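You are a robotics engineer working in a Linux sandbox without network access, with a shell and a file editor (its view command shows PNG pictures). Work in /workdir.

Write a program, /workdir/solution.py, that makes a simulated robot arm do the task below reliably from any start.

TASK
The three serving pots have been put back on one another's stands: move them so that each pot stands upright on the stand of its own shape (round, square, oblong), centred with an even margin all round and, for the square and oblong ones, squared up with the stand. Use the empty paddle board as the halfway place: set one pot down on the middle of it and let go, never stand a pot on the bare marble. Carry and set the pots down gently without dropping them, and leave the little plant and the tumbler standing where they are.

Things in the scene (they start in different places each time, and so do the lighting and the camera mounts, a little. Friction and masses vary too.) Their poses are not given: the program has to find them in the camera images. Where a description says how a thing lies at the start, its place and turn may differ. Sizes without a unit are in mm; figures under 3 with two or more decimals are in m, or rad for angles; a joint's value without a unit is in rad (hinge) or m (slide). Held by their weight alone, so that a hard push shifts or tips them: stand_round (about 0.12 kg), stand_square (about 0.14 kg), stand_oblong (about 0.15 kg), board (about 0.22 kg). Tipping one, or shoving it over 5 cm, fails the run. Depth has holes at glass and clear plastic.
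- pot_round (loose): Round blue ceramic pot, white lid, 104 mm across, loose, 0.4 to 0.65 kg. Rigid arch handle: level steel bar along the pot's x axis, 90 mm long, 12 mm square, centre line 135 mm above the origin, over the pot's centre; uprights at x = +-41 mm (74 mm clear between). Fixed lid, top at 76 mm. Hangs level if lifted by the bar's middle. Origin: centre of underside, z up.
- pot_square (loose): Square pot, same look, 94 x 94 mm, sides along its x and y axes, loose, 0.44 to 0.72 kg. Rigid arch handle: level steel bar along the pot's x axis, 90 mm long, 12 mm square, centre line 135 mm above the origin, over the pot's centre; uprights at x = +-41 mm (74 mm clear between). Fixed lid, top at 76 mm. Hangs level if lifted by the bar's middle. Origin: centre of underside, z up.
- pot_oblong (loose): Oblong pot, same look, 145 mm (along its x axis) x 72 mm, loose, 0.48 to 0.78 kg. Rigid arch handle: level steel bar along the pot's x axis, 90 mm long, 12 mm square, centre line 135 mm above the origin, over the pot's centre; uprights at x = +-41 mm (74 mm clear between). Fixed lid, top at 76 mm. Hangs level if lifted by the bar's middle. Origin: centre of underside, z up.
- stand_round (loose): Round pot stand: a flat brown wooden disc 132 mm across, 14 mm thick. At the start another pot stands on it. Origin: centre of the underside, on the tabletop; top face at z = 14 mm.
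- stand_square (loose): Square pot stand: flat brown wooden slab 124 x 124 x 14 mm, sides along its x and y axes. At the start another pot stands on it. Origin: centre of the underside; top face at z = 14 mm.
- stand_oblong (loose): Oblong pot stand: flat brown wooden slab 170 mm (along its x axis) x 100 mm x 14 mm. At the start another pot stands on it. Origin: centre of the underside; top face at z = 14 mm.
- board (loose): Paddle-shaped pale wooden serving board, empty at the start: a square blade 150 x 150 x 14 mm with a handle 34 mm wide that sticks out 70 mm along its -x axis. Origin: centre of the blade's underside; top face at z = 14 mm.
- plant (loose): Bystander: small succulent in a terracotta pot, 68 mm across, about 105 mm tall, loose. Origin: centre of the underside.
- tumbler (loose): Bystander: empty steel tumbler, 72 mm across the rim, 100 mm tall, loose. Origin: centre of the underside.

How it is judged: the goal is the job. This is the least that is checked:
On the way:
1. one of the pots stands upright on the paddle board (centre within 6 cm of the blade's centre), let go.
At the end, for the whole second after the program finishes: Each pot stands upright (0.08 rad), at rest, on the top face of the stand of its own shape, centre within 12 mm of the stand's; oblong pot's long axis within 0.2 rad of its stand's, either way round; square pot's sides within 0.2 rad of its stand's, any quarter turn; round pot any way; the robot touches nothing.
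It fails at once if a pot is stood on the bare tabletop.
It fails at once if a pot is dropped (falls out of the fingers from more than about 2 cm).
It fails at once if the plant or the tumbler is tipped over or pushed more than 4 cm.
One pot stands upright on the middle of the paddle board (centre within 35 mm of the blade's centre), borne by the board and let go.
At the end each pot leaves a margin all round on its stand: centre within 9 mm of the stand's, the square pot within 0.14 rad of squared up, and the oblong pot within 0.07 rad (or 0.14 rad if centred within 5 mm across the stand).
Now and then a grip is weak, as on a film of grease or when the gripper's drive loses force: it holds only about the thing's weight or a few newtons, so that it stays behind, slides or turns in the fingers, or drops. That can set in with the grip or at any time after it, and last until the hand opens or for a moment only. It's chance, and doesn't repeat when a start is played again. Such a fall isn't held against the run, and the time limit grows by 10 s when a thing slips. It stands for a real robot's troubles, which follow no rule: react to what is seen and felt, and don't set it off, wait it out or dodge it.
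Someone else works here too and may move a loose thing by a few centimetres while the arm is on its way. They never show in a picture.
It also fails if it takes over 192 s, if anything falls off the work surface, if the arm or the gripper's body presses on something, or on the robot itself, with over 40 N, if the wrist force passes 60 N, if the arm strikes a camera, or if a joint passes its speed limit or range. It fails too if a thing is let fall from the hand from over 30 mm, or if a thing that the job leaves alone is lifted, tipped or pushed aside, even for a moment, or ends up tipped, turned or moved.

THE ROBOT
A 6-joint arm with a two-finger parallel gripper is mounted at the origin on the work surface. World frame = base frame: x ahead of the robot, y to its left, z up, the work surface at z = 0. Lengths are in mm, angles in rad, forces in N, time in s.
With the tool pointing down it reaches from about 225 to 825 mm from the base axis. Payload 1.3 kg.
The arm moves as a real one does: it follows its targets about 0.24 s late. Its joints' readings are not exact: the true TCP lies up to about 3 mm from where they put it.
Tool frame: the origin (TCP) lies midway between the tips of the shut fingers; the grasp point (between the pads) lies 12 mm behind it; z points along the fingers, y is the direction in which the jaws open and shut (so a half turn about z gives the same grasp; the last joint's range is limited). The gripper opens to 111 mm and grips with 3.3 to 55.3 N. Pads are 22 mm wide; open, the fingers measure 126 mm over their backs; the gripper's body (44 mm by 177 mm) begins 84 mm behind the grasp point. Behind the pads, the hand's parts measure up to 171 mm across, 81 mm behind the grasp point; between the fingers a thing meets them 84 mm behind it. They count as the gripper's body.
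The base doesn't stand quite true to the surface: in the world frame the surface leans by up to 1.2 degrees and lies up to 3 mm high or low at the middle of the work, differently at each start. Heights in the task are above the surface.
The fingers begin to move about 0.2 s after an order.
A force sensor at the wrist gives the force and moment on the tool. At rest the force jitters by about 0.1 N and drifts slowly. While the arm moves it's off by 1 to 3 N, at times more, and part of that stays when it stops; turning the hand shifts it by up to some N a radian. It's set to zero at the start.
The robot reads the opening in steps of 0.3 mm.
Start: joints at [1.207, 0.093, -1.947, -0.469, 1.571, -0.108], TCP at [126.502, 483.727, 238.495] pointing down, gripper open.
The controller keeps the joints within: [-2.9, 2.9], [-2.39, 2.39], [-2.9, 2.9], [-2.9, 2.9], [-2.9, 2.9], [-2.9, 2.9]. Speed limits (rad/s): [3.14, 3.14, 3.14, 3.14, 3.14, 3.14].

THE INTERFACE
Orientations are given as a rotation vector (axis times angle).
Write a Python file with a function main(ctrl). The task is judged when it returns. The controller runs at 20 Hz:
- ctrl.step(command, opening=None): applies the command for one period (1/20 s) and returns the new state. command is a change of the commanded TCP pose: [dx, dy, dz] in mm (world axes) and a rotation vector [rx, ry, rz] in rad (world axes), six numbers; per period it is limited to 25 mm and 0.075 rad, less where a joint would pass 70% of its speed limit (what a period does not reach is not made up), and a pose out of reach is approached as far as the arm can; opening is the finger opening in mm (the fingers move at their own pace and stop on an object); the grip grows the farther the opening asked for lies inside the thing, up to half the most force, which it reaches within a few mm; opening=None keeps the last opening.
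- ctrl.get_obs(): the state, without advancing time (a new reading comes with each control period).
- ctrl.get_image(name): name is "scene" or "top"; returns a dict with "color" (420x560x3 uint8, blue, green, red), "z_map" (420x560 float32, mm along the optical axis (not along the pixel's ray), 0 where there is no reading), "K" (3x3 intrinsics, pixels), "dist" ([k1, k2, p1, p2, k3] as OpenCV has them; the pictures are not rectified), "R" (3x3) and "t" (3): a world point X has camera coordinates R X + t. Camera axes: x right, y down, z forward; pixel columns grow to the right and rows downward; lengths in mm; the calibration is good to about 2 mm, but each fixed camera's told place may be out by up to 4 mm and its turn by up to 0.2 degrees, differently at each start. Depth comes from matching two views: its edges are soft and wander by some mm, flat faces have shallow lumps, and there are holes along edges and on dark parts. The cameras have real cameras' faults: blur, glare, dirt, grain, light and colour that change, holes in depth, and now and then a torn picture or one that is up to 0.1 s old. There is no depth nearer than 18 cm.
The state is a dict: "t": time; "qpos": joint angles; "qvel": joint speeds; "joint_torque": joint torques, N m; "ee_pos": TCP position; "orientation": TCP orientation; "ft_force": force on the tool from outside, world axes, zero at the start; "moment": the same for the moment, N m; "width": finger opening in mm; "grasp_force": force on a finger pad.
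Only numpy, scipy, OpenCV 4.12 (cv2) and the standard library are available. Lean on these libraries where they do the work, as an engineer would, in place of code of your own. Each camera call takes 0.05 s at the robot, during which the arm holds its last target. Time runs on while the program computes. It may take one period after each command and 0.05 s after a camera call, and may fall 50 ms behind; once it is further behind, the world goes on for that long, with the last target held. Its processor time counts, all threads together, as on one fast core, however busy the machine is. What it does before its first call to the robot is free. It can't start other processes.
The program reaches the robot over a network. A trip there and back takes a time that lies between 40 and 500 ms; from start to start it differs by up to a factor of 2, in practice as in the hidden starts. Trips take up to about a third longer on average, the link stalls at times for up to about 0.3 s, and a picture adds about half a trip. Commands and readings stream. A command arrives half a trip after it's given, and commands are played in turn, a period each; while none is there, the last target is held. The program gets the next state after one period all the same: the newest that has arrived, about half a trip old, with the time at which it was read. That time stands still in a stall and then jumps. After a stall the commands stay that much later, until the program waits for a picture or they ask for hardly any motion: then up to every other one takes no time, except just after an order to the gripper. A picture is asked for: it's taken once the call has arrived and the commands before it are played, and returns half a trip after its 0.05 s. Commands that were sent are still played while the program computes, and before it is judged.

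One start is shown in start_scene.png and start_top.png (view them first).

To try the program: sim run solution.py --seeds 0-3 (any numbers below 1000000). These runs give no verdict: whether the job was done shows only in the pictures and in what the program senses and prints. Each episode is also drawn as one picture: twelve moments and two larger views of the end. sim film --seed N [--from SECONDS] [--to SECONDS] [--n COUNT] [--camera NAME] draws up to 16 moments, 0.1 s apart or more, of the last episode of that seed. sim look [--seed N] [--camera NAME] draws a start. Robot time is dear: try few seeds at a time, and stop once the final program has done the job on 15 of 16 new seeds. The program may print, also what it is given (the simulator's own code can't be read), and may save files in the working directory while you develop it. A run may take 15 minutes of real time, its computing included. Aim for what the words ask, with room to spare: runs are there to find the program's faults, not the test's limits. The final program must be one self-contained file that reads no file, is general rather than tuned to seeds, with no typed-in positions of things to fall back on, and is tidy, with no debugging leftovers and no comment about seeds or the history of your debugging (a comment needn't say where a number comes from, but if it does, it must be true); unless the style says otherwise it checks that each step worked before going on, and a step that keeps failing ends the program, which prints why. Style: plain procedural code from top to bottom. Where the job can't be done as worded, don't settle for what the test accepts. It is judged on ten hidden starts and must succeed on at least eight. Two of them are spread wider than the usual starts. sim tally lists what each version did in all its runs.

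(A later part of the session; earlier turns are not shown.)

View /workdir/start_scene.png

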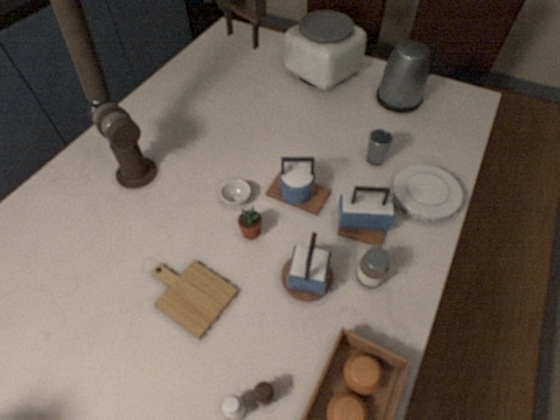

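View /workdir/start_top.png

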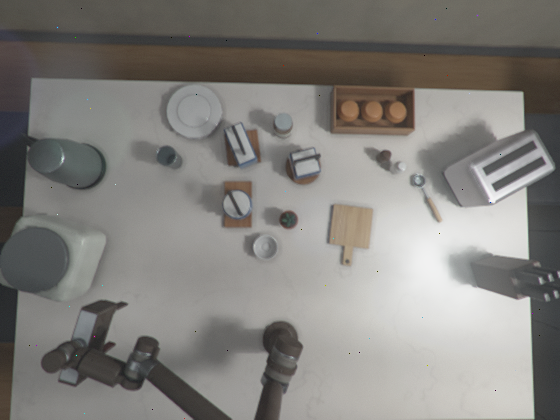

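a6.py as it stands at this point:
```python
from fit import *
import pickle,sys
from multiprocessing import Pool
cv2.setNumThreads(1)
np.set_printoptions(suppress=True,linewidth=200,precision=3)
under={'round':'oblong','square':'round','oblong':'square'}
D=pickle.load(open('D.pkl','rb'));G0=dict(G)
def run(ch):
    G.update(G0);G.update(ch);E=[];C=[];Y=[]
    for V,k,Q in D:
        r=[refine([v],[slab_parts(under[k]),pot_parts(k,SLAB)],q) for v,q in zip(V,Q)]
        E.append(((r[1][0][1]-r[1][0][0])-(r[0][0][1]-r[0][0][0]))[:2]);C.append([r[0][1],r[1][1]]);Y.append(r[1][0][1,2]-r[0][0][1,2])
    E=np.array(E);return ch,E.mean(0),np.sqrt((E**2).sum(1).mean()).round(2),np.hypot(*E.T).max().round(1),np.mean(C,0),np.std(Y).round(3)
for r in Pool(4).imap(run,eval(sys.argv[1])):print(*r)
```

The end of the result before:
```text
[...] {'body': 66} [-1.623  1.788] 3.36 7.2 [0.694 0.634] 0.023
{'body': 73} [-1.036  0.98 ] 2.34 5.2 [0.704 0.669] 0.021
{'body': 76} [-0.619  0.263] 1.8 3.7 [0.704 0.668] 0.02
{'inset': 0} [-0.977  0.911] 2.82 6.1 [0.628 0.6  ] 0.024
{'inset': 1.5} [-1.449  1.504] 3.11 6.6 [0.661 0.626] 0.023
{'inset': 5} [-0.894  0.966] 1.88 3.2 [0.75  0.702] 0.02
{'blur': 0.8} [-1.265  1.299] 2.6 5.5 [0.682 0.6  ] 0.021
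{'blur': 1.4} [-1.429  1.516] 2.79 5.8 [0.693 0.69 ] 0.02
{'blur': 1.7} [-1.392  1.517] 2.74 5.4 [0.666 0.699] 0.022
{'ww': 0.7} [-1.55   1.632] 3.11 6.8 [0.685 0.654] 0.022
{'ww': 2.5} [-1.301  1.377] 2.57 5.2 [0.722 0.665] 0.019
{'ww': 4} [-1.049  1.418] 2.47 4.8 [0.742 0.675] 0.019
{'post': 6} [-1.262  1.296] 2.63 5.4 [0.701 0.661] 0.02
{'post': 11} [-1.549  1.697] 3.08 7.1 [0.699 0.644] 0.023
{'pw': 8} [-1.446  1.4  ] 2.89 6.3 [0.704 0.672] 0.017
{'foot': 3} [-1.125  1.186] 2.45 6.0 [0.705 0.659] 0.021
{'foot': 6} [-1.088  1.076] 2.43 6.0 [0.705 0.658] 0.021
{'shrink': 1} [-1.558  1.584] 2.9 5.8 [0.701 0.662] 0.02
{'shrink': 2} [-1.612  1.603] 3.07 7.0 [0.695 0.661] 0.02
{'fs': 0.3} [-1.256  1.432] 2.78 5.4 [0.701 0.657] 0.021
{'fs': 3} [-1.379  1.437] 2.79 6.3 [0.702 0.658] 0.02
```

```bash
cd /workdir; export OMP_NUM_THREADS=1 OPENBLAS_NUM_THREADS=1; python3 a6.py "[dict(body=b,inset=i,ww=2.5,post=8,pw=8,blur=1.3,foot=f) for b in (68,70,72,74) for i in(5,6,7,8.5) for f in (0,3)]"
```

```text
{'body': 68, 'inset': 5, 'ww': 2.5, 'post': 8, 'pw': 8, 'blur': 1.3, 'foot': 0} [-1.01  1.24] 2.06 3.5 [0.747 0.731] 0.016
{'body': 68, 'inset': 5, 'ww': 2.5, 'post': 8, 'pw': 8, 'blur': 1.3, 'foot': 3} [-0.626  0.889] 1.65 3.6 [0.753 0.735] 0.016
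{'body': 68, 'inset': 6, 'ww': 2.5, 'post': 8, 'pw': 8, 'blur': 1.3, 'foot': 0} [-0.64   0.821] 1.62 3.3 [0.757 0.741] 0.013
{'body': 68, 'inset': 6, 'ww': 2.5, 'post': 8, 'pw': 8, 'blur': 1.3, 'foot': 3} [-0.312  0.527] 1.48 3.7 [0.765 0.748] 0.014
{'body': 68, 'inset': 7, 'ww': 2.5, 'post': 8, 'pw': 8, 'blur': 1.3, 'foot': 0} [-0.35   0.471] 1.41 3.4 [0.761 0.744] 0.013
{'body': 68, 'inset': 7, 'ww': 2.5, 'post': 8, 'pw': 8, 'blur': 1.3, 'foot': 3} [0.103 0.073] 1.32 3.0 [0.771 0.754] 0.012
{'body': 68, 'inset': 8.5, 'ww': 2.5, 'post': 8, 'pw': 8, 'blur': 1.3, 'foot': 0} [ 0.133 -0.097] 1.35 3.3 [0.757 0.733] 0.013
{'body': 68, 'inset': 8.5, 'ww': 2.5, 'post': 8, 'pw': 8, 'blur': 1.3, 'foot': 3} [ 0.564 -0.384] 1.53 3.1 [0.766 0.747] 0.015
{'body': 70, 'inset': 5, 'ww': 2.5, 'post': 8, 'pw': 8, 'blur': 1.3, 'foot': 0} [-0.657  0.819] 1.66 3.3 [0.745 0.734] 0.014
{'body': 70, 'inset': 5, 'ww': 2.5, 'post': 8, 'pw': 8, 'blur': 1.3, 'foot': 3} [-0.217  0.396] 1.32 2.8 [0.753 0.741] 0.014
{'body': 70, 'inset': 6, 'ww': 2.5, 'post': 8, 'pw': 8, 'blur': 1.3, 'foot': 0} [-0.36   0.359] 1.36 3.5 [0.754 0.74 ] 0.014
{'body': 70, 'inset': 6, 'ww': 2.5, 'post': 8, 'pw': 8, 'blur': 1.3, 'foot': 3} [0.085 0.015] 1.3 3.0 [0.763 0.75 ] 0.014
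{'body': 70, 'inset': 7, 'ww': 2.5, 'post': 8, 'pw': 8, 'blur': 1.3, 'foot': 0} [ 0.077 -0.033] 1.3 3.3 [0.758 0.739] 0.014
{'body': 70, 'inset': 7, 'ww': 2.5, 'post': 8, 'pw': 8, 'blur': 1.3, 'foot': 3} [ 0.402 -0.376] 1.46 3.3 [0.767 0.752] 0.014
{'body': 70, 'inset': 8.5, 'ww': 2.5, 'post': 8, 'pw': 8, 'blur': 1.3, 'foot': 0} [ 0.418 -0.482] 1.45 3.2 [0.753 0.722] 0.014
{'body': 70, 'inset': 8.5, 'ww': 2.5, 'post': 8, 'pw': 8, 'blur': 1.3, 'foot': 3} [ 0.866 -0.911] 1.88 3.6 [0.763 0.738] 0.014
{'body': 72, 'inset': 5, 'ww': 2.5, 'post': 8, 'pw': 8, 'blur': 1.3, 'foot': 0} [-0.316  0.356] 1.35 3.1 [0.743 0.731] 0.016
{'body': 72, 'inset': 5, 'ww': 2.5, 'post': 8, 'pw': 8, 'blur': 1.3, 'foot': 3} [ 0.089 -0.084] 1.14 2.8 [0.751 0.742] 0.017
{'body': 72, 'inset': 6, 'ww': 2.5, 'post': 8, 'pw': 8, 'blur': 1.3, 'foot': 0} [ 0.003 -0.121] 1.29 3.3 [0.751 0.734] 0.015
{'body': 72, 'inset': 6, 'ww': 2.5, 'post': 8, 'pw': 8, 'blur': 1.3, 'foot': 3} [ 0.412 -0.48 ] 1.45 3.2 [0.76  0.747] 0.013
{'body': 72, 'inset': 7, 'ww': 2.5, 'post': 8, 'pw': 8, 'blur': 1.3, 'foot': 0} [ 0.399 -0.509] 1.41 3.3 [0.754 0.729] 0.015
{'body': 72, 'inset': 7, 'ww': 2.5, 'post': 8, 'pw': 8, 'blur': 1.3, 'foot': 3} [ 0.769 -0.899] 1.8 3.5 [0.764 0.745] 0.013
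{'body': 72, 'inset': 8.5, 'ww': 2.5, 'post': 8, 'pw': 8, 'blur': 1.3, 'foot': 0} [ 0.691 -0.759] 1.7 4.0 [0.748 0.708] 0.014
{'body': 72, 'inset': 8.5, 'ww': 2.5, 'post': 8, 'pw': 8, 'blur': 1.3, 'foot': 3} [ 1.124 -1.255] 2.17 3.8 [0.759 0.727] 0.014
{'body': 74, 'inset': 5, 'ww': 2.5, 'post': 8, 'pw': 8, 'blur': 1.3, 'foot': 0} [-0.039 -0.089] 1.24 3.2 [0.74  0.724] 0.014
{'body': 74, 'inset': 5, 'ww': 2.5, 'post': 8, 'pw': 8, 'blur': 1.3, 'foot': 3} [ 0.42  -0.453] 1.37 3.2 [0.749 0.738] 0.015
{'body': 74, 'inset': 6, 'ww': 2.5, 'post': 8, 'pw': 8, 'blur': 1.3, 'foot': 0} [ 0.359 -0.503] 1.5 3.4 [0.747 0.723] 0.016
{'body': 74, 'inset': 6, 'ww': 2.5, 'post': 8, 'pw': 8, 'blur': 1.3, 'foot': 3} [ 0.799 -0.932] 1.76 3.9 [0.757 0.739] 0.014
{'body': 74, 'inset': 7, 'ww': 2.5, 'post': 8, 'pw': 8, 'blur': 1.3, 'foot': 0} [ 0.63  -0.848] 1.75 3.9 [0.75  0.716] 0.014
{'body': 74, 'inset': 7, 'ww': 2.5, 'post': 8, 'pw': 8, 'blur': 1.3, 'foot': 3} [ 1.045 -1.161] 2.13 4.3 [0.76  0.733] 0.013
{'body': 74, 'inset': 8.5, 'ww': 2.5, 'post': 8, 'pw': 8, 'blur': 1.3, 'foot': 0} [ 0.86  -0.977] 1.96 4.4 [0.742 0.694] 0.014
{'body': 74, 'inset': 8.5, 'ww': 2.5, 'post': 8, 'pw': 8, 'blur': 1.3, 'foot': 3} [ 1.332 -1.448] 2.45 4.4 [0.754 0.713] 0.014
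```

```bash
cd /workdir; cat > solution.py <<'E'
"""Put three serving pots on the stands of their own shape, by way of the paddle board.

Things are found roughly by template matching on depth and colour, then exactly by fitting a
drawing of them to the colour pictures. Each pot is lined up with its stand while both are in
the same picture, so that camera and arm calibration errors cancel, and is set down by feel.

Units are mm, rad, N and s. Everything is in the table frame, in which the marble is z = 0.
A thing's pose is (x, y, yaw); the tool's is (x, y, z, yaw), pointing down, x along the bar.
"""
import cv2
import numpy as np
from scipy import ndimage, sparse
from scipy.optimize import least_squares, linear_sum_assignment
from scipy.sparse.csgraph import dijkstra
from scipy.spatial.transform import Rotation

# The things
POTS = {"round": (104, 104), "square": (94, 94), "oblong": (145, 72)}
SLABS = {"round": (132, 132), "square": (124, 124), "oblong": (170, 100), "board": (150, 150)}
SYMMETRY = {"round": np.pi / 36, "square": np.pi / 2, "oblong": np.pi, "board": np.pi / 2}
SLAB_TOP = 14.0
LID_TOP = 76.0
BAR_MIDDLE = 135.0

# Seeing
CAMERAS = ("top", "scene")
MIDDLE = np.array([480.0, 0.0, 0.0])  # of the region that is searched
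EXTENT = (320, 540)                   # half its length and width
CELL = 3.0                            # mm per cell of the templates
STAMP = 45                            # half a template's size, in cells
NUDGE = 60                            # how far someone may have moved a thing
MIN_FIT = 0.4                         # share of the edges that a fit must explain

# Moving
PERIOD = 0.05
TIME_LIMIT = 192.0
OPEN = 90.0
GRIP_HEIGHT = BAR_MIDDLE - 15         # fingertips above the pot's underside, when gripping
LOOK_HEIGHT = BAR_MIDDLE + 35         # the same, when looking at the pot
TRAVEL_HEIGHT = 215.0                 # of the empty hand
HOVER = 35.0                          # gap under a pot while it is weighed or lined up
MAP_CELL = 10.0
TRIES = 6


# ---------------------------------------------------------------- geometry

def turn(yaw):
    return np.array([[np.cos(yaw), -np.sin(yaw)], [np.sin(yaw), np.cos(yaw)]])


def wrap(angle, period):
    return (angle + period / 2) % period - period / 2


def distance(a, b):
    return np.hypot(a[0] - b[0], a[1] - b[1])


def box(length, width):
    return np.array([[1, 1], [-1, 1], [-1, -1], [1, -1]]) * [length / 2, width / 2]


def outline(kind, size, inset=0.0):
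    length, width = np.subtract(size, 2 * inset)
    if kind != "round":
        return box(length, width)
    angles = np.linspace(0, 2 * np.pi, 32, endpoint=False)
    return np.c_[np.cos(angles), np.sin(angles)] * length / 2


def raised(polygon, *heights):
    return np.vstack([np.c_[polygon, np.full(len(polygon), z)] for z in heights])


def placed(points, pose):
    return np.c_[points[:, :2] @ turn(pose[2]).T + pose[:2], points[:, 2]]


def slab_model(kind):
    """Convex pieces as (colour number, corners), in drawing order."""
    pieces = [outline(kind, SLABS[kind])]
    if kind == "board":
        pieces.append(box(70, 34) - [110, 0])
    return [(1, raised(piece, 0, SLAB_TOP)) for piece in pieces]


def pot_model(kind, base):
    """As slab_model, for a pot with its underside at height base."""
    size, shoulder = POTS[kind], 69
    body = np.vstack([raised(outline(kind, size, 3), 0), raised(outline(kind, size), 8, shoulder)])
    pieces = [(2, body),
              (3, raised(outline(kind, size, 6.5), shoulder, LID_TOP)),
              (4, raised(box(8, 8) + [41, 0], LID_TOP, BAR_MIDDLE)),
              (4, raised(box(8, 8) - [41, 0], LID_TOP, BAR_MIDDLE)),
              (4, raised(box(90, 12), BAR_MIDDLE - 6, BAR_MIDDLE + 6))]
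    return [(colour, corners + [0, 0, base]) for colour, corners in pieces]


# ---------------------------------------------------------------- cameras

def lean_of(plane):
    return Rotation.from_rotvec([plane[1], -plane[0], 0])


def make_camera(image):
    """Fit the marble in one depth picture and give the camera's pose relative to it."""
    rows, cols = image["z_map"].shape
    pixels = np.dstack(np.meshgrid(np.arange(cols), np.arange(rows))).astype(np.float32)
    rays = cv2.undistortPoints(pixels.reshape(-1, 1, 2), image["K"], image["dist"])
    rays = np.dstack([rays.reshape(rows, cols, 2), np.ones((rows, cols))])
    points = (rays * image["z_map"][..., None] - image["t"]) @ image["R"] - MIDDLE
    points = points[(image["z_map"] > 0) & (abs(points[..., :2]) < EXTENT).all(-1)][::3]
    terms = np.c_[points[:, :2], np.ones(len(points))]
    plane = np.zeros(3)
    for tolerance in (25, 15, 10, 7, 6, 6):
        near = abs(points[:, 2] - terms @ plane) < tolerance
        plane = np.linalg.lstsq(terms[near], points[near, 2], rcond=None)[0]
    lean = lean_of(plane).as_matrix()
    eye = lean.T @ (-image["R"].T @ image["t"] - MIDDLE - [0, 0, plane[2]]) + MIDDLE
    rotation = image["R"] @ lean
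    return {"K": image["K"], "dist": image["dist"], "R": rotation, "eye": eye,
            "rays": rays @ rotation, "plane": plane}


def register(camera, seen, agreed):
    """Shift, turn and scale a camera's frame so that the places it has seen become the agreed."""
    seen, agreed = seen[:, 0] + 1j * seen[:, 1], agreed[:, 0] + 1j * agreed[:, 1]
    gain, shift = np.polyfit(seen, agreed, 1)
    spin = Rotation.from_rotvec([0, 0, np.angle(gain)]).as_matrix()
    camera["eye"] = abs(gain) * spin @ camera["eye"] + [shift.real, shift.imag, 0]
    camera["rays"] = abs(gain) * camera["rays"] @ spin.T
    camera["R"] = camera["R"] @ spin.T


def project(camera, points):
    """Pixels of an array of points; cv2.projectPoints is too slow for whole grids."""
    local = (points - camera["eye"]) @ camera["R"].T
    x, y = local[..., 0] / local[..., 2], local[..., 1] / local[..., 2]
    k1, k2, p1, p2, k3 = camera["dist"]
    r2 = x * x + y * y
    radial = 1 + r2 * (k1 + r2 * (k2 + r2 * k3))
    bent = np.stack([x * radial + 2 * p1 * x * y + p2 * (r2 + 2 * x * x),
                     y * radial + 2 * p2 * x * y + p1 * (r2 + 2 * y * y)], -1)
    return bent * np.diag(camera["K"])[:2] + camera["K"][:2, 2]


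def make_view(camera, image):
    """Per pixel: the point seen, its height, and brightness and warmth relative to the marble."""
    depth = np.where(image["z_map"] > 0, image["z_map"], np.nan)
    points = (camera["eye"] + depth[..., None] * camera["rays"]).astype(np.float32)
    height = points[..., 2].copy()
    colour = cv2.medianBlur(image["color"], 3)[::4, ::4]
    marble = np.median(colour[abs(height[::4, ::4]) < 5], axis=0)
    colour = (image["color"] / np.maximum(marble, 1)).astype(np.float32)
    return {"camera": camera, "points": points, "height": height,
            "bright": colour.mean(2), "warm": colour[..., 2] - colour[..., 0]}


# ---------------------------------------------------------------- rough search

def search_grid(centre, extent):
    """Table (x, y) of the cells that a search within extent of centre needs."""
    cells = (np.broadcast_to(extent, 2) / CELL).astype(int) + STAMP
    return np.dstack(np.meshgrid(*[c + CELL * np.arange(-n, n + 1) for c, n in zip(centre, cells)]))


def flatten(view, channel, grid, z):
    """What a view shows at each cell of a level grid at height z."""
    pixels = project(view["camera"], np.dstack([grid, np.full(grid.shape[:2], z)]))
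    return cv2.remap(view[channel], pixels.astype(np.float32), None, cv2.INTER_LINEAR,
                     borderValue=np.nan)


def solid_evidence(views, grid, z, below, above):
    """+1 where something is seen near height z, -1 where the view passes through, 0 if hidden."""
    heights = np.array([flatten(view, "height", grid, z) for view in views])
    solid = (heights > z - below) & (heights < z + above)
    return (solid.astype(np.float32) - (heights <= z - below)).mean(0)


def pot_evidence(views, grid, base):
    return [solid_evidence(views, grid, base + LID_TOP, 14, 70),
            solid_evidence(views, grid, base + BAR_MIDDLE + 3, 32, 15)]


def wood_evidence(views, grid):
    """+1 for a low wooden slab, -1 for marble, 0 if hidden."""
    height = np.array([flatten(view, "height", grid, SLAB_TOP / 2) for view in views])
    warm = np.array([flatten(view, "warm", grid, SLAB_TOP / 2) for view in views])
    wood = 0.6 * np.clip((warm - 0.1) / 0.08, -1, 1) + 0.4 * np.clip((height - 7) / 5, -1, 1)
    return [np.where(height < 30, wood, 0).mean(0).astype(np.float32)]


def stamp(polygon, yaw, border):
    """A template: +1 inside the polygon and -1 for border cells round it."""
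    mask = np.zeros((2 * STAMP + 1, 2 * STAMP + 1), np.uint8)
    corners = (polygon @ turn(yaw).T / CELL + STAMP) * 16
    cv2.fillPoly(mask, [np.round(corners).astype(np.int32)], 255, cv2.LINE_AA, 4)
    mask = mask.astype(np.float32) / 255
    disc = cv2.getStructuringElement(cv2.MORPH_ELLIPSE, (2 * border + 1, 2 * border + 1))
    return 2 * mask - cv2.dilate(mask, disc)


def best_match(layers, grid, templates):
    """Score (up to 1) and pose of the best of {yaw: one template per evidence layer}."""
    best = (-np.inf, None)
    for yaw, stamps in templates.items():
        total = sum(cv2.matchTemplate(l, s, cv2.TM_CCORR) for l, s in zip(layers, stamps))
        _, peak, _, (col, row) = cv2.minMaxLoc(total / sum(abs(s).sum() for s in stamps))
        if peak > best[0]:
            best = (peak, np.r_[grid[row + STAMP, col + STAMP], yaw])
    return best


def match_pot(layers, grid, polygon, yaws):
    return best_match(layers, grid, {yaw: [stamp(polygon, yaw, 0), 3 * stamp(box(90, 12), yaw, 3)]
                                     for yaw in yaws})


def match_slab(layers, grid, kind):
    yaws = np.arange(0, SYMMETRY[kind], np.pi / 36)
    score, pose = best_match(layers, grid, {yaw: [stamp(outline(kind, SLABS[kind]), yaw, 4)]
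                                            for yaw in yaws})
    if kind == "board":
        yaws = pose[2] + np.arange(4) * np.pi / 2
        at_handle = [np.linalg.norm(grid - pose[:2] - turn(yaw) @ [-105, 0], axis=2) < 20
                     for yaw in yaws]
        pose[2] = yaws[np.argmax([layers[0][cells].sum() for cells in at_handle])]
    return score, pose


def blank(layers, grid, poses, radius):
    """Wipe the evidence round things that are already accounted for."""
    for pose in poses:
        for layer in layers:
            layer[np.linalg.norm(grid - pose[:2], axis=2) < radius] = -0.5
    return layers


def search_pot(world, views, kind, base, extent):
    grid = search_grid(world["pots"][kind][:2], extent)
    others = [pose for name, pose in world["pots"].items() if name != kind]
    layers = blank(pot_evidence(views, grid, base), grid, others, 60)
    return match_pot(layers, grid, outline(kind, POTS[kind]), np.arange(0, np.pi, np.pi / 36))[1]


def search_slab(world, views, kind):
    grid = search_grid(world["slabs"][kind][:2], NUDGE)
    others = [pose for name, pose in world["slabs"].items() if name != kind]
    return match_slab(blank(wood_evidence(views, grid), grid, others, 85), grid, kind)[1]


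def measure_base(views, pose, base):
    """Height of a pot's underside from the depth of its lid; nan if too little of it shows."""
    heights = []
    for view in views:
        points = view["points"][abs(view["height"] - base - LID_TOP) < 25]
        local = abs((points[:, :2] - pose[:2]) @ turn(pose[2]))
        heights.extend(points[(local < [28, 26]).all(1), 2])
    return np.percentile(heights, 45) - LID_TOP if len(heights) > 40 else np.nan


# ---------------------------------------------------------------- exact fit

def draw(camera, models, poses, corner, shape):
    """Colour numbers of the models in a window of a picture, at four times its resolution."""
    canvas = np.zeros((4 * shape[0], 4 * shape[1]), np.uint8)
    for model, pose in zip(models, poses):
        pixels = project(camera, placed(np.vstack([corners for _, corners in model]), pose))
        pixels = np.round(((pixels - corner) * 4 + 1.5) * 16).astype(np.int32)
        for colour, corners in model:
            piece, pixels = pixels[:len(corners)], pixels[len(corners):]
            cv2.fillConvexPoly(canvas, cv2.convexHull(piece), colour, cv2.LINE_8, 4)
    return canvas


def edges(layers, blur, chosen):
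    """Both gradients of each layer at the chosen pixels."""
    picture = cv2.GaussianBlur(np.dstack(layers).astype(np.float32), (0, 0), blur)
    return np.vstack([cv2.Sobel(picture, -1, *order).reshape(-1, len(layers))[chosen]
                      for order in ((1, 0), (0, 1))]).astype(float)


def fit_window(view, models, poses):
    """The pixels near the models' edges that nothing hides, or None if they are too few."""
    camera, centre = view["camera"], poses[-1, :2]
    corners = np.vstack([placed(c, pose) for model, pose in zip(models, poses) for _, c in model])
    pixels = project(camera, corners)
    low = np.maximum(pixels.min(0) - 9, 0).astype(int)
    high = np.minimum(pixels.max(0) + 10, view["height"].shape[::-1]).astype(int)
    if (high - low < 20).any():
        return None
    crop = np.s_[low[1]:high[1], low[0]:high[0]]
    height, offset = view["height"][crop], view["points"][crop][..., :2] - centre
    in_front = (np.linalg.norm(offset, axis=2) > 100) & (offset @ (camera["eye"][:2] - centre) > 0)
    hidden = (height > corners[:, 2].max() + 18) | (in_front & (height > 32))
    hidden = cv2.dilate(cv2.medianBlur(hidden.astype(np.uint8), 3), np.ones((9, 9), np.uint8))
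    drawing = draw(camera, models, poses, low, height.shape)[2::4, 2::4]
    band = cv2.morphologyEx(drawing, cv2.MORPH_GRADIENT, np.ones((7, 7), np.uint8))
    chosen = np.flatnonzero((band > 0) & (hidden == 0))
    if len(chosen) < 300:
        return None
    seen = edges([view["bright"][crop], 2.5 * view["warm"][crop]], 0.6, chosen)
    return camera, low, height.shape, chosen, seen


def fit(views, models, poses):
    """Move the models until their edges match the pictures', whatever their colours are.

    Returns the share of the pictures' edges that is explained, and the poses.
    """
    poses = np.array(poses, float)
    windows = [w for w in (fit_window(view, models, poses) for view in views) if w is not None]
    if not windows:
        return 0.0, poses
    colours = sorted({colour for model in models for colour, _ in model})

    def moved(change):
        return poses + change.reshape(-1, 3) * [1, 1, 1 / 60]

    def misfit(change):
        rest = []
        for camera, corner, shape, chosen, seen in windows:
            drawing = draw(camera, models, moved(change), corner, shape)
            layers = [cv2.resize(cv2.compare(drawing, colour, cv2.CMP_EQ), shape[::-1],
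                                 interpolation=cv2.INTER_AREA) for colour in colours]
            drawn = edges(layers, 1.3, chosen) / 255
            paint = np.linalg.solve(drawn.T @ drawn + np.eye(len(colours)), drawn.T @ seen)
            rest.append((drawn @ paint - seen).ravel())
        return np.concatenate(rest)

    def slopes(change):
        return np.stack([misfit(change + d) - misfit(change - d)
                         for d in 0.8 * np.eye(change.size)], 1) / 1.6

    result = least_squares(misfit, np.zeros(poses.size), slopes, loss="soft_l1", f_scale=0.3,
                           x_scale=4, max_nfev=10, ftol=1e-3)
    return 1 - np.sum(result.fun ** 2) / sum(np.sum(w[-1] ** 2) for w in windows), moved(result.x)


def fit_either(views, models, known, found):
    """Fit from the known poses and, if the search has found others, from those too."""
    starts = [known]
    if any(distance(a, b) > 6 or abs(wrap(a[2] - b[2], np.pi / 2)) > 0.12
           for a, b in zip(known, found)):
        starts.append(found)
    return max((fit(views, models, start) for start in starts), key=lambda result: result[0])


def locate(world, views, kind, slab, base):
    """Update the poses of a pot and of the slab under it (or None). True if they were seen."""
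    models, known = [pot_model(kind, base)], [world["pots"][kind]]
    found = [search_pot(world, views, kind, base, NUDGE)]
    if slab:
        models.insert(0, slab_model(slab))
        known.insert(0, world["slabs"][slab])
        found.insert(0, search_slab(world, views, slab))
    quality, poses = fit_either(views, models, known, found)
    if quality < MIN_FIT:
        return False
    world["pots"][kind] = poses[-1]
    if slab:
        world["slabs"][slab] = poses[0]
    return True


def locate_bare(world, views, slab):
    """Update the pose of a slab that has nothing on it, if it shows well."""
    quality, poses = fit_either(views, [slab_model(slab)], [world["slabs"][slab]],
                                [search_slab(world, views, slab)])
    if quality >= MIN_FIT:
        world["slabs"][slab] = poses[0]


# ---------------------------------------------------------------- first survey

def find_pots(views):
    """Poses of the three pots by shape, or None."""
    grid = search_grid(MIDDLE[:2], EXTENT)
    layers = pot_evidence(views, grid, SLAB_TOP)
    fits = []
    for _ in POTS:
        score, site = match_pot(layers, grid, box(94, 72), np.arange(0, np.pi, np.pi / 18))
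        if score < 0.3:
            return None
        blank(layers, grid, [site], 80)
        near = search_grid(site[:2], 15)
        evidence = pot_evidence(views, near, SLAB_TOP)
        yaws = site[2] + np.linspace(-0.3, 0.3, 13)
        starts = [match_pot(evidence, near, outline(kind, POTS[kind]), yaws)[1] for kind in POTS]
        fits.append([fit(views[:1], [pot_model(kind, SLAB_TOP)], [start])
                     for kind, start in zip(POTS, starts)])
    sites, shapes = linear_sum_assignment([[f[0] for f in row] for row in fits], maximize=True)
    return {list(POTS)[shape]: fits[site][shape][1][0] for site, shape in zip(sites, shapes)}


def find_slabs(views, pots):
    """Which stand is under which pot, and the poses of the stands and the board."""
    matches = {}
    for kind, pose in pots.items():
        grid = search_grid(pose[:2], 20)
        layers = wood_evidence(views, grid)
        for stand in POTS:
            matches[kind, stand] = match_slab(layers, grid, stand)
    kinds = list(POTS)
    cycles = [dict(zip(kinds, kinds[shift:] + kinds[:shift])) for shift in (1, 2)]
    under = max(cycles, key=lambda cycle: sum(matches[pair][0] for pair in cycle.items()))
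    slabs = {stand: matches[kind, stand][1] for kind, stand in under.items()}
    grid = search_grid(MIDDLE[:2], EXTENT)
    layers = blank(wood_evidence(views, grid), grid, slabs.values(), 70)
    slabs["board"] = match_slab(layers, grid, "board")[1]
    return under, slabs


def map_clutter(views, pots):
    """A grid of places, and the height of what stands at each apart from the pots."""
    axes = [np.arange(c - e, c + e + 1, MAP_CELL) for c, e in zip(MIDDLE, np.add(EXTENT, 100))]
    places = np.dstack(np.meshgrid(*axes, indexing="ij"))
    heights = np.zeros(places.shape[:2])
    for view in views:
        smooth = cv2.medianBlur(np.nan_to_num(view["height"]), 3)
        points = view["points"][(smooth > 9) & (abs(view["height"] - smooth) < 10)]
        for kind, pose in pots.items():
            local = abs((points[:, :2] - pose[:2]) @ turn(pose[2]))
            points = points[(local > np.divide(POTS[kind], 2) + 25).any(1)]
        cells = np.round((points[:, :2] - places[0, 0]) / MAP_CELL).astype(int)
        inside = ((cells >= 0) & (cells < heights.shape)).all(1) & (points[:, 2] < 170)
        np.maximum.at(heights, tuple(cells[inside].T), points[inside, 2])
    return places, heights


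def survey(ctrl):
    """Find everything and bring the two cameras into one frame. None if something is not seen."""
    images = [ctrl.get_image(name) for name in CAMERAS]
    cameras = [make_camera(image) for image in images]
    views = [make_view(camera, image) for camera, image in zip(cameras, images)]
    pots = find_pots(views)
    if pots is None:
        return None
    under, slabs = find_slabs(views, pots)
    sightings = []
    for view in views:
        own = {"pots": dict(pots), "slabs": dict(slabs)}
        locate_bare(own, [view], "board")
        if own["slabs"]["board"] is slabs["board"]:
            return None
        if not all([locate(own, [view], kind, under[kind], SLAB_TOP) for kind in POTS]):
            return None
        sightings.append(np.array([own["pots"][kind] for kind in POTS] + [own["slabs"]["board"]]))
    agreed = np.mean(sightings, axis=0)[:, :2]
    for camera, seen in zip(cameras, sightings):
        register(camera, seen, agreed)
    for kind, place, pose in zip(POTS, agreed, sightings[0]):
        pots[kind] = np.r_[place, pose[2]]
    slabs["board"] = np.r_[agreed[-1], sightings[0][-1, 2]]
    views = [make_view(camera, image) for camera, image in zip(cameras, images)]
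    places, heights = map_clutter(views, pots)
    return {"cameras": cameras, "pots": pots, "slabs": slabs, "under": under,
            "bases": dict.fromkeys(POTS, SLAB_TOP), "places": places, "clutter": heights}


# ---------------------------------------------------------------- route

def within(heights, radius):
    """The greatest height within radius of each cell."""
    size = 2 * int(np.ceil(radius / MAP_CELL)) + 1
    return cv2.dilate(heights, cv2.getStructuringElement(cv2.MORPH_ELLIPSE, (size, size)))


def plan_route(world, kind, start, goal):
    """A way that passes over as few things as it can, and how high the pot's underside must be."""
    places, heights = world["places"], world["clutter"].copy()
    for other, pose in world["pots"].items():
        if other != kind:
            local = abs((places - pose[:2]) @ turn(pose[2]))
            for size, top in ((POTS[other], LID_TOP), ((90, 12), BAR_MIDDLE + 6)):
                inside = (local <= np.divide(size, 2) + MAP_CELL / 2).all(2)
                heights[inside] = np.maximum(heights[inside], world["bases"][other] + top)
    radius = np.linalg.norm(outline(kind, POTS[kind]), axis=1).max()
    needed = within(heights, radius + 50)
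    reach = np.linalg.norm(places, axis=2)
    cost = 1 + ndimage.gaussian_filter(within(heights, radius) / 6 + needed / 60, 1.5)
    cost += 100 * ((reach < 290) | (reach > 770))

    index = np.arange(cost.size).reshape(cost.shape)
    pairs = [(index[:-1], index[1:]), (index[:, :-1], index[:, 1:]),
             (index[:-1, :-1], index[1:, 1:]), (index[:-1, 1:], index[1:, :-1])]
    a, b = [np.concatenate([pair[end].ravel() for pair in pairs]) for end in (0, 1)]
    flat, cost = places.reshape(-1, 2), cost.ravel()
    weights = np.linalg.norm(flat[a] - flat[b], axis=1) * (cost[a] + cost[b])
    graph = sparse.csr_matrix((weights, (a, b)), shape=(cost.size, cost.size))
    first, last = [np.linalg.norm(flat - end[:2], axis=1).argmin() for end in (start, goal)]
    onward = dijkstra(graph, directed=False, indices=last, return_predecessors=True)[1]
    cells = [first]
    while cells[-1] != last:
        cells.append(onward[cells[-1]])
    route = ndimage.gaussian_filter1d(flat[cells], 2, axis=0, mode="nearest")
    return np.vstack([start[:2], route[1:-1], goal[:2]]), needed.ravel()[cells].max() + 22


# ---------------------------------------------------------------- arm

def tool_pose(arm, state):
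    """The tool's pose as the joints report it."""
    position = arm["lean"].inv().apply(state["ee_pos"] - arm["origin"]) + MIDDLE
    along = (arm["lean"].inv() * Rotation.from_rotvec(state["orientation"])).apply([1, 0, 0])
    yaw = arm["pose"][3] + wrap(np.arctan2(along[1], along[0]) - arm["pose"][3], 2 * np.pi)
    return np.r_[position, yaw]


def step(arm, pose, opening=None):
    change = pose - arm["pose"]
    arm["pose"] = np.array(pose)
    command = np.r_[arm["lean"].apply(change[:3]), arm["lean"].apply([0, 0, change[3]])]
    return arm["ctrl"].step(command, opening)


def hold(arm, seconds, until=None, opening=None):
    """Stay put for a time, or until a condition on the state is met. True if it was."""
    for _ in range(round(seconds / PERIOD)):
        state = step(arm, arm["pose"], opening)
        if until and until(state):
            return True
    return False


def follow(arm, waypoints, speed, stop=None, opening=None):
    """Move smoothly through tool poses. False if the stop condition cut the move short."""
    path = np.vstack([arm["pose"], waypoints])
    legs = np.diff(path, axis=0)
    swing = np.diff(np.arctan2(path[:, 1], path[:, 0]))
    durations = np.max([np.linalg.norm(legs[:, :3], axis=1) / speed, abs(legs[:, 3]) / 1.1,
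                        abs(legs[:, 3] - swing) / 1.4, abs(swing) / 0.9], axis=0)
    times = np.r_[0, np.cumsum(durations + 1e-6)]
    window = np.hanning(13)[1:-1]
    clock = PERIOD * np.arange(1 - len(window), times[-1] / PERIOD + len(window))
    poses = [np.convolve(np.interp(clock, times, axis), window / window.sum(), "valid")
             for axis in path.T]
    for pose in np.transpose(poses):
        state = step(arm, pose, opening)
        if stop and stop(state):
            return False
    return True


def at_height(pose, z):
    return np.array([pose[0], pose[1], z, pose[3]])


def arrive(arm):
    """Wait until the readings show that the tool has caught up with its target."""
    hold(arm, 1.5, lambda state: abs(tool_pose(arm, state) - arm["pose"])[2] < 1.5)


def mean_lift(arm):
    """The upward force on the tool, averaged over a few readings."""
    return np.mean([step(arm, arm["pose"])["ft_force"][2] for _ in range(4)])


def pick_yaw(arm, place, yaw, period):
    """Of the equivalent yaws at a place, the one in the last joint's range that turns least."""
    bearing = np.arctan2(place[1], place[0])
    swing = bearing - np.arctan2(arm["pose"][1], arm["pose"][0])
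    options = bearing + wrap(yaw - bearing, period) + period * np.arange(-36, 37)
    options = options[abs(options - bearing) < 2.2]
    return options[np.argmin(abs(options - arm["pose"][3] - swing / 2))]


def travel(arm, goal):
    """Take the open hand to a tool pose, in an arc above everything unless it is close by."""
    start, waypoints = arm["pose"], [goal]
    if distance(start, goal) > 70 or abs(goal[3] - start[3]) > 0.5:
        ends = [[np.hypot(p[0], p[1]), np.arctan2(p[1], p[0]), p[3]] for p in (start, goal)]
        reach, bearing, yaw = np.linspace(*ends, 20).T
        z = np.full(20, max(TRAVEL_HEIGHT, goal[2]))
        waypoints = [*np.c_[reach * np.cos(bearing), reach * np.sin(bearing), z, yaw], goal]
    follow(arm, waypoints, 330, opening=OPEN)


def stand_back(arm):
    """Draw the hand in towards the base, out of the cameras' way."""
    x, y, _, yaw = arm["pose"]
    travel(arm, np.r_[np.array([x, y]) * 300 / np.hypot(x, y), TRAVEL_HEIGHT + 30, yaw])


def start_arm(ctrl, cameras):
    """Set up the table frame, and square the tool with the table."""
    plane = np.mean([camera["plane"] for camera in cameras], axis=0)
    arm = {"ctrl": ctrl, "lean": lean_of(plane), "pose": np.zeros(4),
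           "origin": MIDDLE + [0, 0, np.clip(plane[2] / 2, -3, 3)]}
    arm["pose"] = tool_pose(arm, ctrl.get_obs())
    follow(arm, [arm["pose"] * [0.8, 0.8, 1, 1]], 250, opening=OPEN)
    # The controller's target is not reported; once the arm has moved, it comes to rest on it.
    hold(arm, 1.2)
    state = ctrl.get_obs()
    arm["pose"] = tool_pose(arm, state)
    down = arm["lean"] * Rotation.from_euler("xz", [np.pi, arm["pose"][3]])
    tilt = (down * Rotation.from_rotvec(state["orientation"]).inv()).as_rotvec()
    for _ in range(3):
        ctrl.step(np.r_[0, 0, 0, tilt / 3])
    return arm


def look(arm, world):
    """Let the arm come to rest and take a view with each camera."""
    hold(arm, 0.5)
    images = [arm["ctrl"].get_image(name) for name in CAMERAS]
    return [make_view(camera, image) for camera, image in zip(world["cameras"], images)]


# ---------------------------------------------------------------- handling a pot

def report(arm, message):
    print(f"{arm['ctrl'].get_obs()['t']:6.1f} s  {message}")


def bar_lost(state):
    return state["width"] < 7


def offsets(world, kind, slab):
    """How far a pot is off the middle of a slab, and how far out of square with it."""
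    pot, under = world["pots"][kind], world["slabs"][slab]
    skew = 0.0 if kind == "round" else abs(wrap(pot[2] - under[2], SYMMETRY[slab]))
    return distance(pot, under), skew


def well_placed(world, kind, slab, slack=1.0):
    if world["under"][kind] != slab:
        return False
    miss, skew = offsets(world, kind, slab)
    if slab == "board":
        return miss < 15 * slack
    return miss < 4.5 * slack and skew < (0.04 if kind == "oblong" else 0.07) * slack


def find_fallen(arm, world, kind):
    """Look for a pot that has left the fingers, and note what it has landed on."""
    stand_back(arm)
    for _ in range(3):
        views = look(arm, world)
        pose = search_pot(world, views, kind, SLAB_TOP / 2, 220)
        base = measure_base(views, pose, SLAB_TOP / 2)
        if np.isnan(base):
            continue
        slab = min(SLABS, key=lambda name: distance(pose, world["slabs"][name]))
        gap = distance(pose, world["slabs"][slab])
        world["pots"][kind] = pose
        world["under"][kind] = slab if gap < 50 else None
        world["bases"][kind] = SLAB_TOP if gap < 50 else max(base, 0.0)
        if locate(world, views, kind, world["under"][kind], world["bases"][kind]):
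            return
    raise RuntimeError(f"the {kind} pot has fallen and is not to be seen standing upright")


def hover_over(arm, world, kind):
    """Bring the open hand above a pot's bar, looking again until the pot is seen to be there."""
    for _ in range(4):
        pose = world["pots"][kind]
        goal = np.r_[pose[:2], world["bases"][kind] + LOOK_HEIGHT,
                     pick_yaw(arm, pose, pose[2], np.pi)]
        travel(arm, goal)
        views = look(arm, world)
        seen = locate(world, views, kind, world["under"][kind], world["bases"][kind])
        if seen and distance(world["pots"][kind], goal) < 15:
            return views
        if not seen:
            report(arm, f"the {kind} pot does not show under the hand")
            find_fallen(arm, world, kind)
    raise RuntimeError(f"the {kind} pot is not where it was seen, time after time")


def let_go(arm):
    """Open the hand and raise it clear of the bar."""
    if not hold(arm, 3, lambda state: state["width"] > 35, OPEN):
        raise RuntimeError("the hand does not open")
    follow(arm, [arm["pose"] + [0, 0, LOOK_HEIGHT - GRIP_HEIGHT, 0]], 150)


def grip_and_lift(arm, world, kind):
    """Grip a pot by its bar and lift it a little. Returns its weight, or None if that failed."""
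    pose = world["pots"][kind]
    above = np.r_[pose[:2], arm["pose"][2], pick_yaw(arm, pose, pose[2], np.pi)]
    grip = at_height(above, world["bases"][kind] + GRIP_HEIGHT)
    empty = arm["ctrl"].get_obs()["ft_force"][2]
    if not follow(arm, [above, grip], 60, lambda state: state["ft_force"][2] > empty + 8):
        report(arm, "the fingers met something on the way down")
        follow(arm, [above], 100)
        return None
    hold(arm, 2.5, lambda state: state["grasp_force"] > 20 or bar_lost(state), 0.0)
    hold(arm, 0.15)
    state = arm["ctrl"].get_obs()
    if not 9 < state["width"] < 16 or state["grasp_force"] < 15:
        report(arm, f"poor grip: {state['width']:.1f} mm, {state['grasp_force']:.1f} N")
        let_go(arm)
        return None
    follow(arm, [grip + [0, 0, HOVER, 0]], 60)
    arrive(arm)
    weight = empty - mean_lift(arm)
    if bar_lost(arm["ctrl"].get_obs()) or weight < 2:
        report(arm, f"the {kind} pot stayed behind")
        let_go(arm)
        return None
    return weight


def carry(arm, world, kind, slab):
    """Take the held pot to just above a slab. False if it fell on the way."""
    start, target = arm["pose"], world["slabs"][slab]
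    period = SYMMETRY["round" if kind == "round" else slab]
    goal = np.r_[target[:2], SLAB_TOP + HOVER + GRIP_HEIGHT, pick_yaw(arm, target, target[2], period)]
    waypoints = [goal]
    if distance(start, goal) > 30 or abs(goal[3] - start[3]) > 0.4:
        route, height = plan_route(world, kind, start, goal)
        z = np.full(len(route), max(height + GRIP_HEIGHT, goal[2], start[2]))
        waypoints = [*np.c_[route, z, np.linspace(start[3], goal[3], len(route))], goal]
    return follow(arm, waypoints, 200, bar_lost)


def line_up(arm, world, kind, slab):
    """Centre the held pot over a slab by sight.

    Returns the tool pose at which the pot should touch down, or None if the pot has fallen.
    """
    for _ in range(5):
        views = look(arm, world)
        state = arm["ctrl"].get_obs()
        if bar_lost(state):
            return None
        tool = tool_pose(arm, state)
        base = tool[2] - GRIP_HEIGHT
        world["pots"][kind] = tool[[0, 1, 3]]
        seen_base = measure_base(views, world["pots"][kind], base)
        if seen_base < base - 4:
            report(arm, f"the {kind} pot hangs {base - seen_base:.0f} mm low in the fingers")
            base = seen_base
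        if not locate(world, views, kind, slab, base):
            follow(arm, [arm["pose"] + [0, 0, 15, 0]], 60)
            continue
        pot, target = world["pots"][kind], world["slabs"][slab]
        twist = 0.0 if kind == "round" else wrap(target[2] - tool[3], SYMMETRY[slab])
        place = target[:2] + turn(twist) @ (tool[:2] - pot[:2])
        goal = np.r_[place, tool[2] - base + SLAB_TOP, tool[3] + twist]
        if distance(pot, target) < 14 and abs(twist) < 0.1:
            return goal
        follow(arm, [goal + [0, 0, HOVER, 0]], 100)
    raise RuntimeError(f"the held {kind} pot cannot be seen to line up with the {slab} slab")


def set_down(arm, goal, weight):
    """Lower the held pot until the slab is felt to bear it, and let go."""
    hanging = mean_lift(arm)

    def borne(state):
        return state["ft_force"][2] > hanging + max(2.5, 0.7 * weight)

    waypoints = [at_height(goal, arm["pose"][2]), goal + [0, 0, 6, 0]]
    touched = not follow(arm, waypoints, 45, borne)
    while not touched and arm["pose"][2] > goal[2] - 12:
        touched = borne(step(arm, arm["pose"] - [0, 0, 5 * PERIOD, 0]))
    if not touched and not hold(arm, 1, borne):
        raise RuntimeError("nothing is felt under the pot where its slab should be")
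    # The target has run on past the contact: bring it back so as not to press.
    step(arm, at_height(arm["pose"], tool_pose(arm, arm["ctrl"].get_obs())[2] - 1))
    hold(arm, 0.2)
    let_go(arm)


def move_pot(arm, world, kind, slab):
    """Stand a pot on the middle of a slab, and try again until it is seen to be there."""
    for attempt in range(TRIES + 1):
        views = hover_over(arm, world, kind)
        late = arm["ctrl"].get_obs()["t"] > TIME_LIMIT - 25
        if world["under"][kind] == slab:
            miss, skew = offsets(world, kind, slab)
            report(arm, f"{kind} pot on {slab}: {miss:.1f} mm off centre, {skew:.3f} rad askew")
            if well_placed(world, kind, slab, 1.6 if late or attempt > 2 else 1.0):
                return
        else:
            locate_bare(world, views, slab)
        if attempt == TRIES:
            break
        weight = grip_and_lift(arm, world, kind)
        if weight is None:
            continue
        goal = line_up(arm, world, kind, slab) if carry(arm, world, kind, slab) else None
        if goal is None:
            report(arm, f"the {kind} pot has slipped out of the fingers")
            world["pots"][kind] = tool_pose(arm, arm["ctrl"].get_obs())[[0, 1, 3]]
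            find_fallen(arm, world, kind)
            continue
        set_down(arm, goal, weight)
        world["pots"][kind] = np.r_[world["slabs"][slab][:2], goal[3]]
        world["under"][kind], world["bases"][kind] = slab, SLAB_TOP
    raise RuntimeError(f"the {kind} pot is not in place on the {slab} slab after {TRIES} tries")


# ---------------------------------------------------------------- the job

def plan_moves(world):
    """The four (pot, slab) moves; the pot that goes by the board is chosen for the shortest way."""
    slabs, under = world["slabs"], world["under"]

    def detour(kind):
        start, halfway, end = slabs[under[kind]], slabs["board"], slabs[kind]
        return distance(start, halfway) + distance(halfway, end) - distance(start, end)

    first = min(POTS, key=detour)
    second = under[first]
    third = under[second]
    return [(first, "board"), (second, second), (third, third), (first, first)]


def misplaced_pots(arm, world):
    """Stand back and list the pots that are not seen to be well placed on their own stands."""
    stand_back(arm)
    views = look(arm, world)
    misplaced = []
    for kind in POTS:
        seen = locate(world, views, kind, kind, SLAB_TOP)
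        miss, skew = offsets(world, kind, kind)
        report(arm, f"check of the {kind} pot: "
               + (f"{miss:.1f} mm off centre, {skew:.3f} rad askew" if seen else "not seen"))
        if not seen or not well_placed(world, kind, kind, 1.4):
            misplaced.append(kind)
    return misplaced


def do_job(ctrl):
    for _ in range(4):
        world = survey(ctrl)
        if world:
            break
    else:
        raise RuntimeError("the three pots and the board are not all to be seen")
    arm = start_arm(ctrl, world["cameras"])
    for kind, slab in plan_moves(world):
        move_pot(arm, world, kind, slab)
    for _ in range(3):
        misplaced = misplaced_pots(arm, world)
        if not misplaced:
            report(arm, "done: each pot stands on its own stand")
            return
        if ctrl.get_obs()["t"] > TIME_LIMIT - 25:
            break
        move_pot(arm, world, misplaced[0], misplaced[0])
    raise RuntimeError("the last check does not show every pot well centred on its stand")


def main(ctrl):
    try:
        do_job(ctrl)
    except RuntimeError as reason:
        print(f"Stopped: {reason}.")
E
cat > a7.py <<'E'
import pickle,glob,time,numpy as np,cv2
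import solution as S
cv2.setNumThreads(1)
np.set_printoptions(suppress=True,linewidth=200,precision=2)
T=[]
for f in sorted(glob.glob('data/p*')):
    o,ims=pickle.load(open(f,'rb'))
    class C:
        def get_image(s,n):return ims[n][0]
    t=time.time();w=S.survey(C());print(f,round(time.time()-t,2),w and w['under'])
    if not w:continue
    img=cv2.applyColorMap(np.clip(w['clutter']*1.5,0,255).astype(np.uint8),cv2.COLORMAP_TURBO);img=cv2.resize(img,None,fx=4,fy=4,interpolation=0)
    px=lambda p:np.round(((p[...,:2]-w['places'][0,0])/10*4+2)[...,::-1]).astype(np.int32)
    for k,p in w['slabs'].items():cv2.circle(img,tuple(map(int,px(p))),24,(255,255,255))
    r=[]
    for (k,s),c in zip(S.plan_moves(w),[(0,0,255),(0,255,0),(255,255,0),(255,0,255)]):
        route,h=S.plan_route(w,k,w['pots'][k],w['slabs'][s]);w['pots'][k]=w['slabs'][s]
        cv2.polylines(img,[px(route)],False,c);r.append((k,int(h),int(np.linalg.norm(np.diff(route,axis=0),axis=1).sum())))
    print(r);T.append(img[::-1,::-1])
cv2.imwrite('v.png',np.vstack([np.hstack(T[i:i+3]) for i in range(0,len(T)-2,3)]))
E
export OMP_NUM_THREADS=1 OPENBLAS_NUM_THREADS=1; python3 a7.py
```

View /workdir/v.png

```text
data/p0_13645.pkl 3.08 {'round': 'oblong', 'square': 'round', 'oblong': 'square'}
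[('round', 122, 385), ('oblong', 112, 1005), ('square', 112, 375), ('round', 125, 211)]
data/p1_10282.pkl 2.9 {'round': 'oblong', 'square': 'round', 'oblong': 'square'}
[('square', 59, 279), ('round', 99, 240), ('oblong', 177, 670), ('square', 115, 325)]
data/p1_20533.pkl 2.4 {'round': 'oblong', 'square': 'round', 'oblong': 'square'}
[('round', 129, 724), ('oblong', 129, 410), ('square', 125, 248), ('round', 56, 195)]
data/p1_21337.pkl 2.31 {'round': 'oblong', 'square': 'round', 'oblong': 'square'}
[('round', 112, 545), ('oblong', 125, 448), ('square', 177, 457), ('round', 70, 197)]
data/p1_23262.pkl 1.96 {'round': 'oblong', 'square': 'round', 'oblong': 'square'}
[('square', 59, 318), ('round', 104, 703), ('oblong', 98, 315), ('square', 46, 257)]
data/p1_26727.pkl 1.81 {'round': 'oblong', 'square': 'round', 'oblong': 'square'}
[('round', 79, 825), ('oblong', 72, 217), ('square', 127, 275), ('round', 84, 376)]
data/p1_2749.pkl 1.87 {'round': 'oblong', 'square': 'round', 'oblong': 'square'}
[('oblong', 125, 240), ('square', 127, 336), ('round', 125, 269), ('oblong', 109, 651)]
data/p1_30531.pkl 2.23 {'round': 'oblong', 'square': 'round', 'oblong': 'square'}
[('oblong', 99, 357), ('square', 99, 407), ('round', 109, 716), ('oblong', 96, 353)]
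data/p1_33181.pkl 2.06 {'round': 'oblong', 'square': 'round', 'oblong': 'square'}
[('square', 113, 719), ('round', 108, 230), ('oblong', 111, 229), ('square', 59, 386)]
data/p1_35755.pkl 2.0 {'round': 'oblong', 'square': 'round', 'oblong': 'square'}
[('square', 94, 235), ('round', 85, 324), ('oblong', 123, 485), ('square', 177, 820)]
data/p1_3733.pkl 2.49 {'round': 'oblong', 'square': 'round', 'oblong': 'square'}
[('round', 112, 669), ('oblong', 102, 280), ('square', 100, 299), ('round', 112, 377)]
data/p1_5267.pkl 2.28 {'round': 'oblong', 'square': 'round', 'oblong': 'square'}
[('oblong', 112, 234), ('square', 128, 221), ('round', 128, 299), ('oblong', 107, 574)]
data/p1_7563.pkl 2.85 {'round': 'oblong', 'square': 'round', 'oblong': 'square'}
[('oblong', 129, 541), ('square', 126, 308), ('round', 58, 185), ('oblong', 114, 1211)]
```

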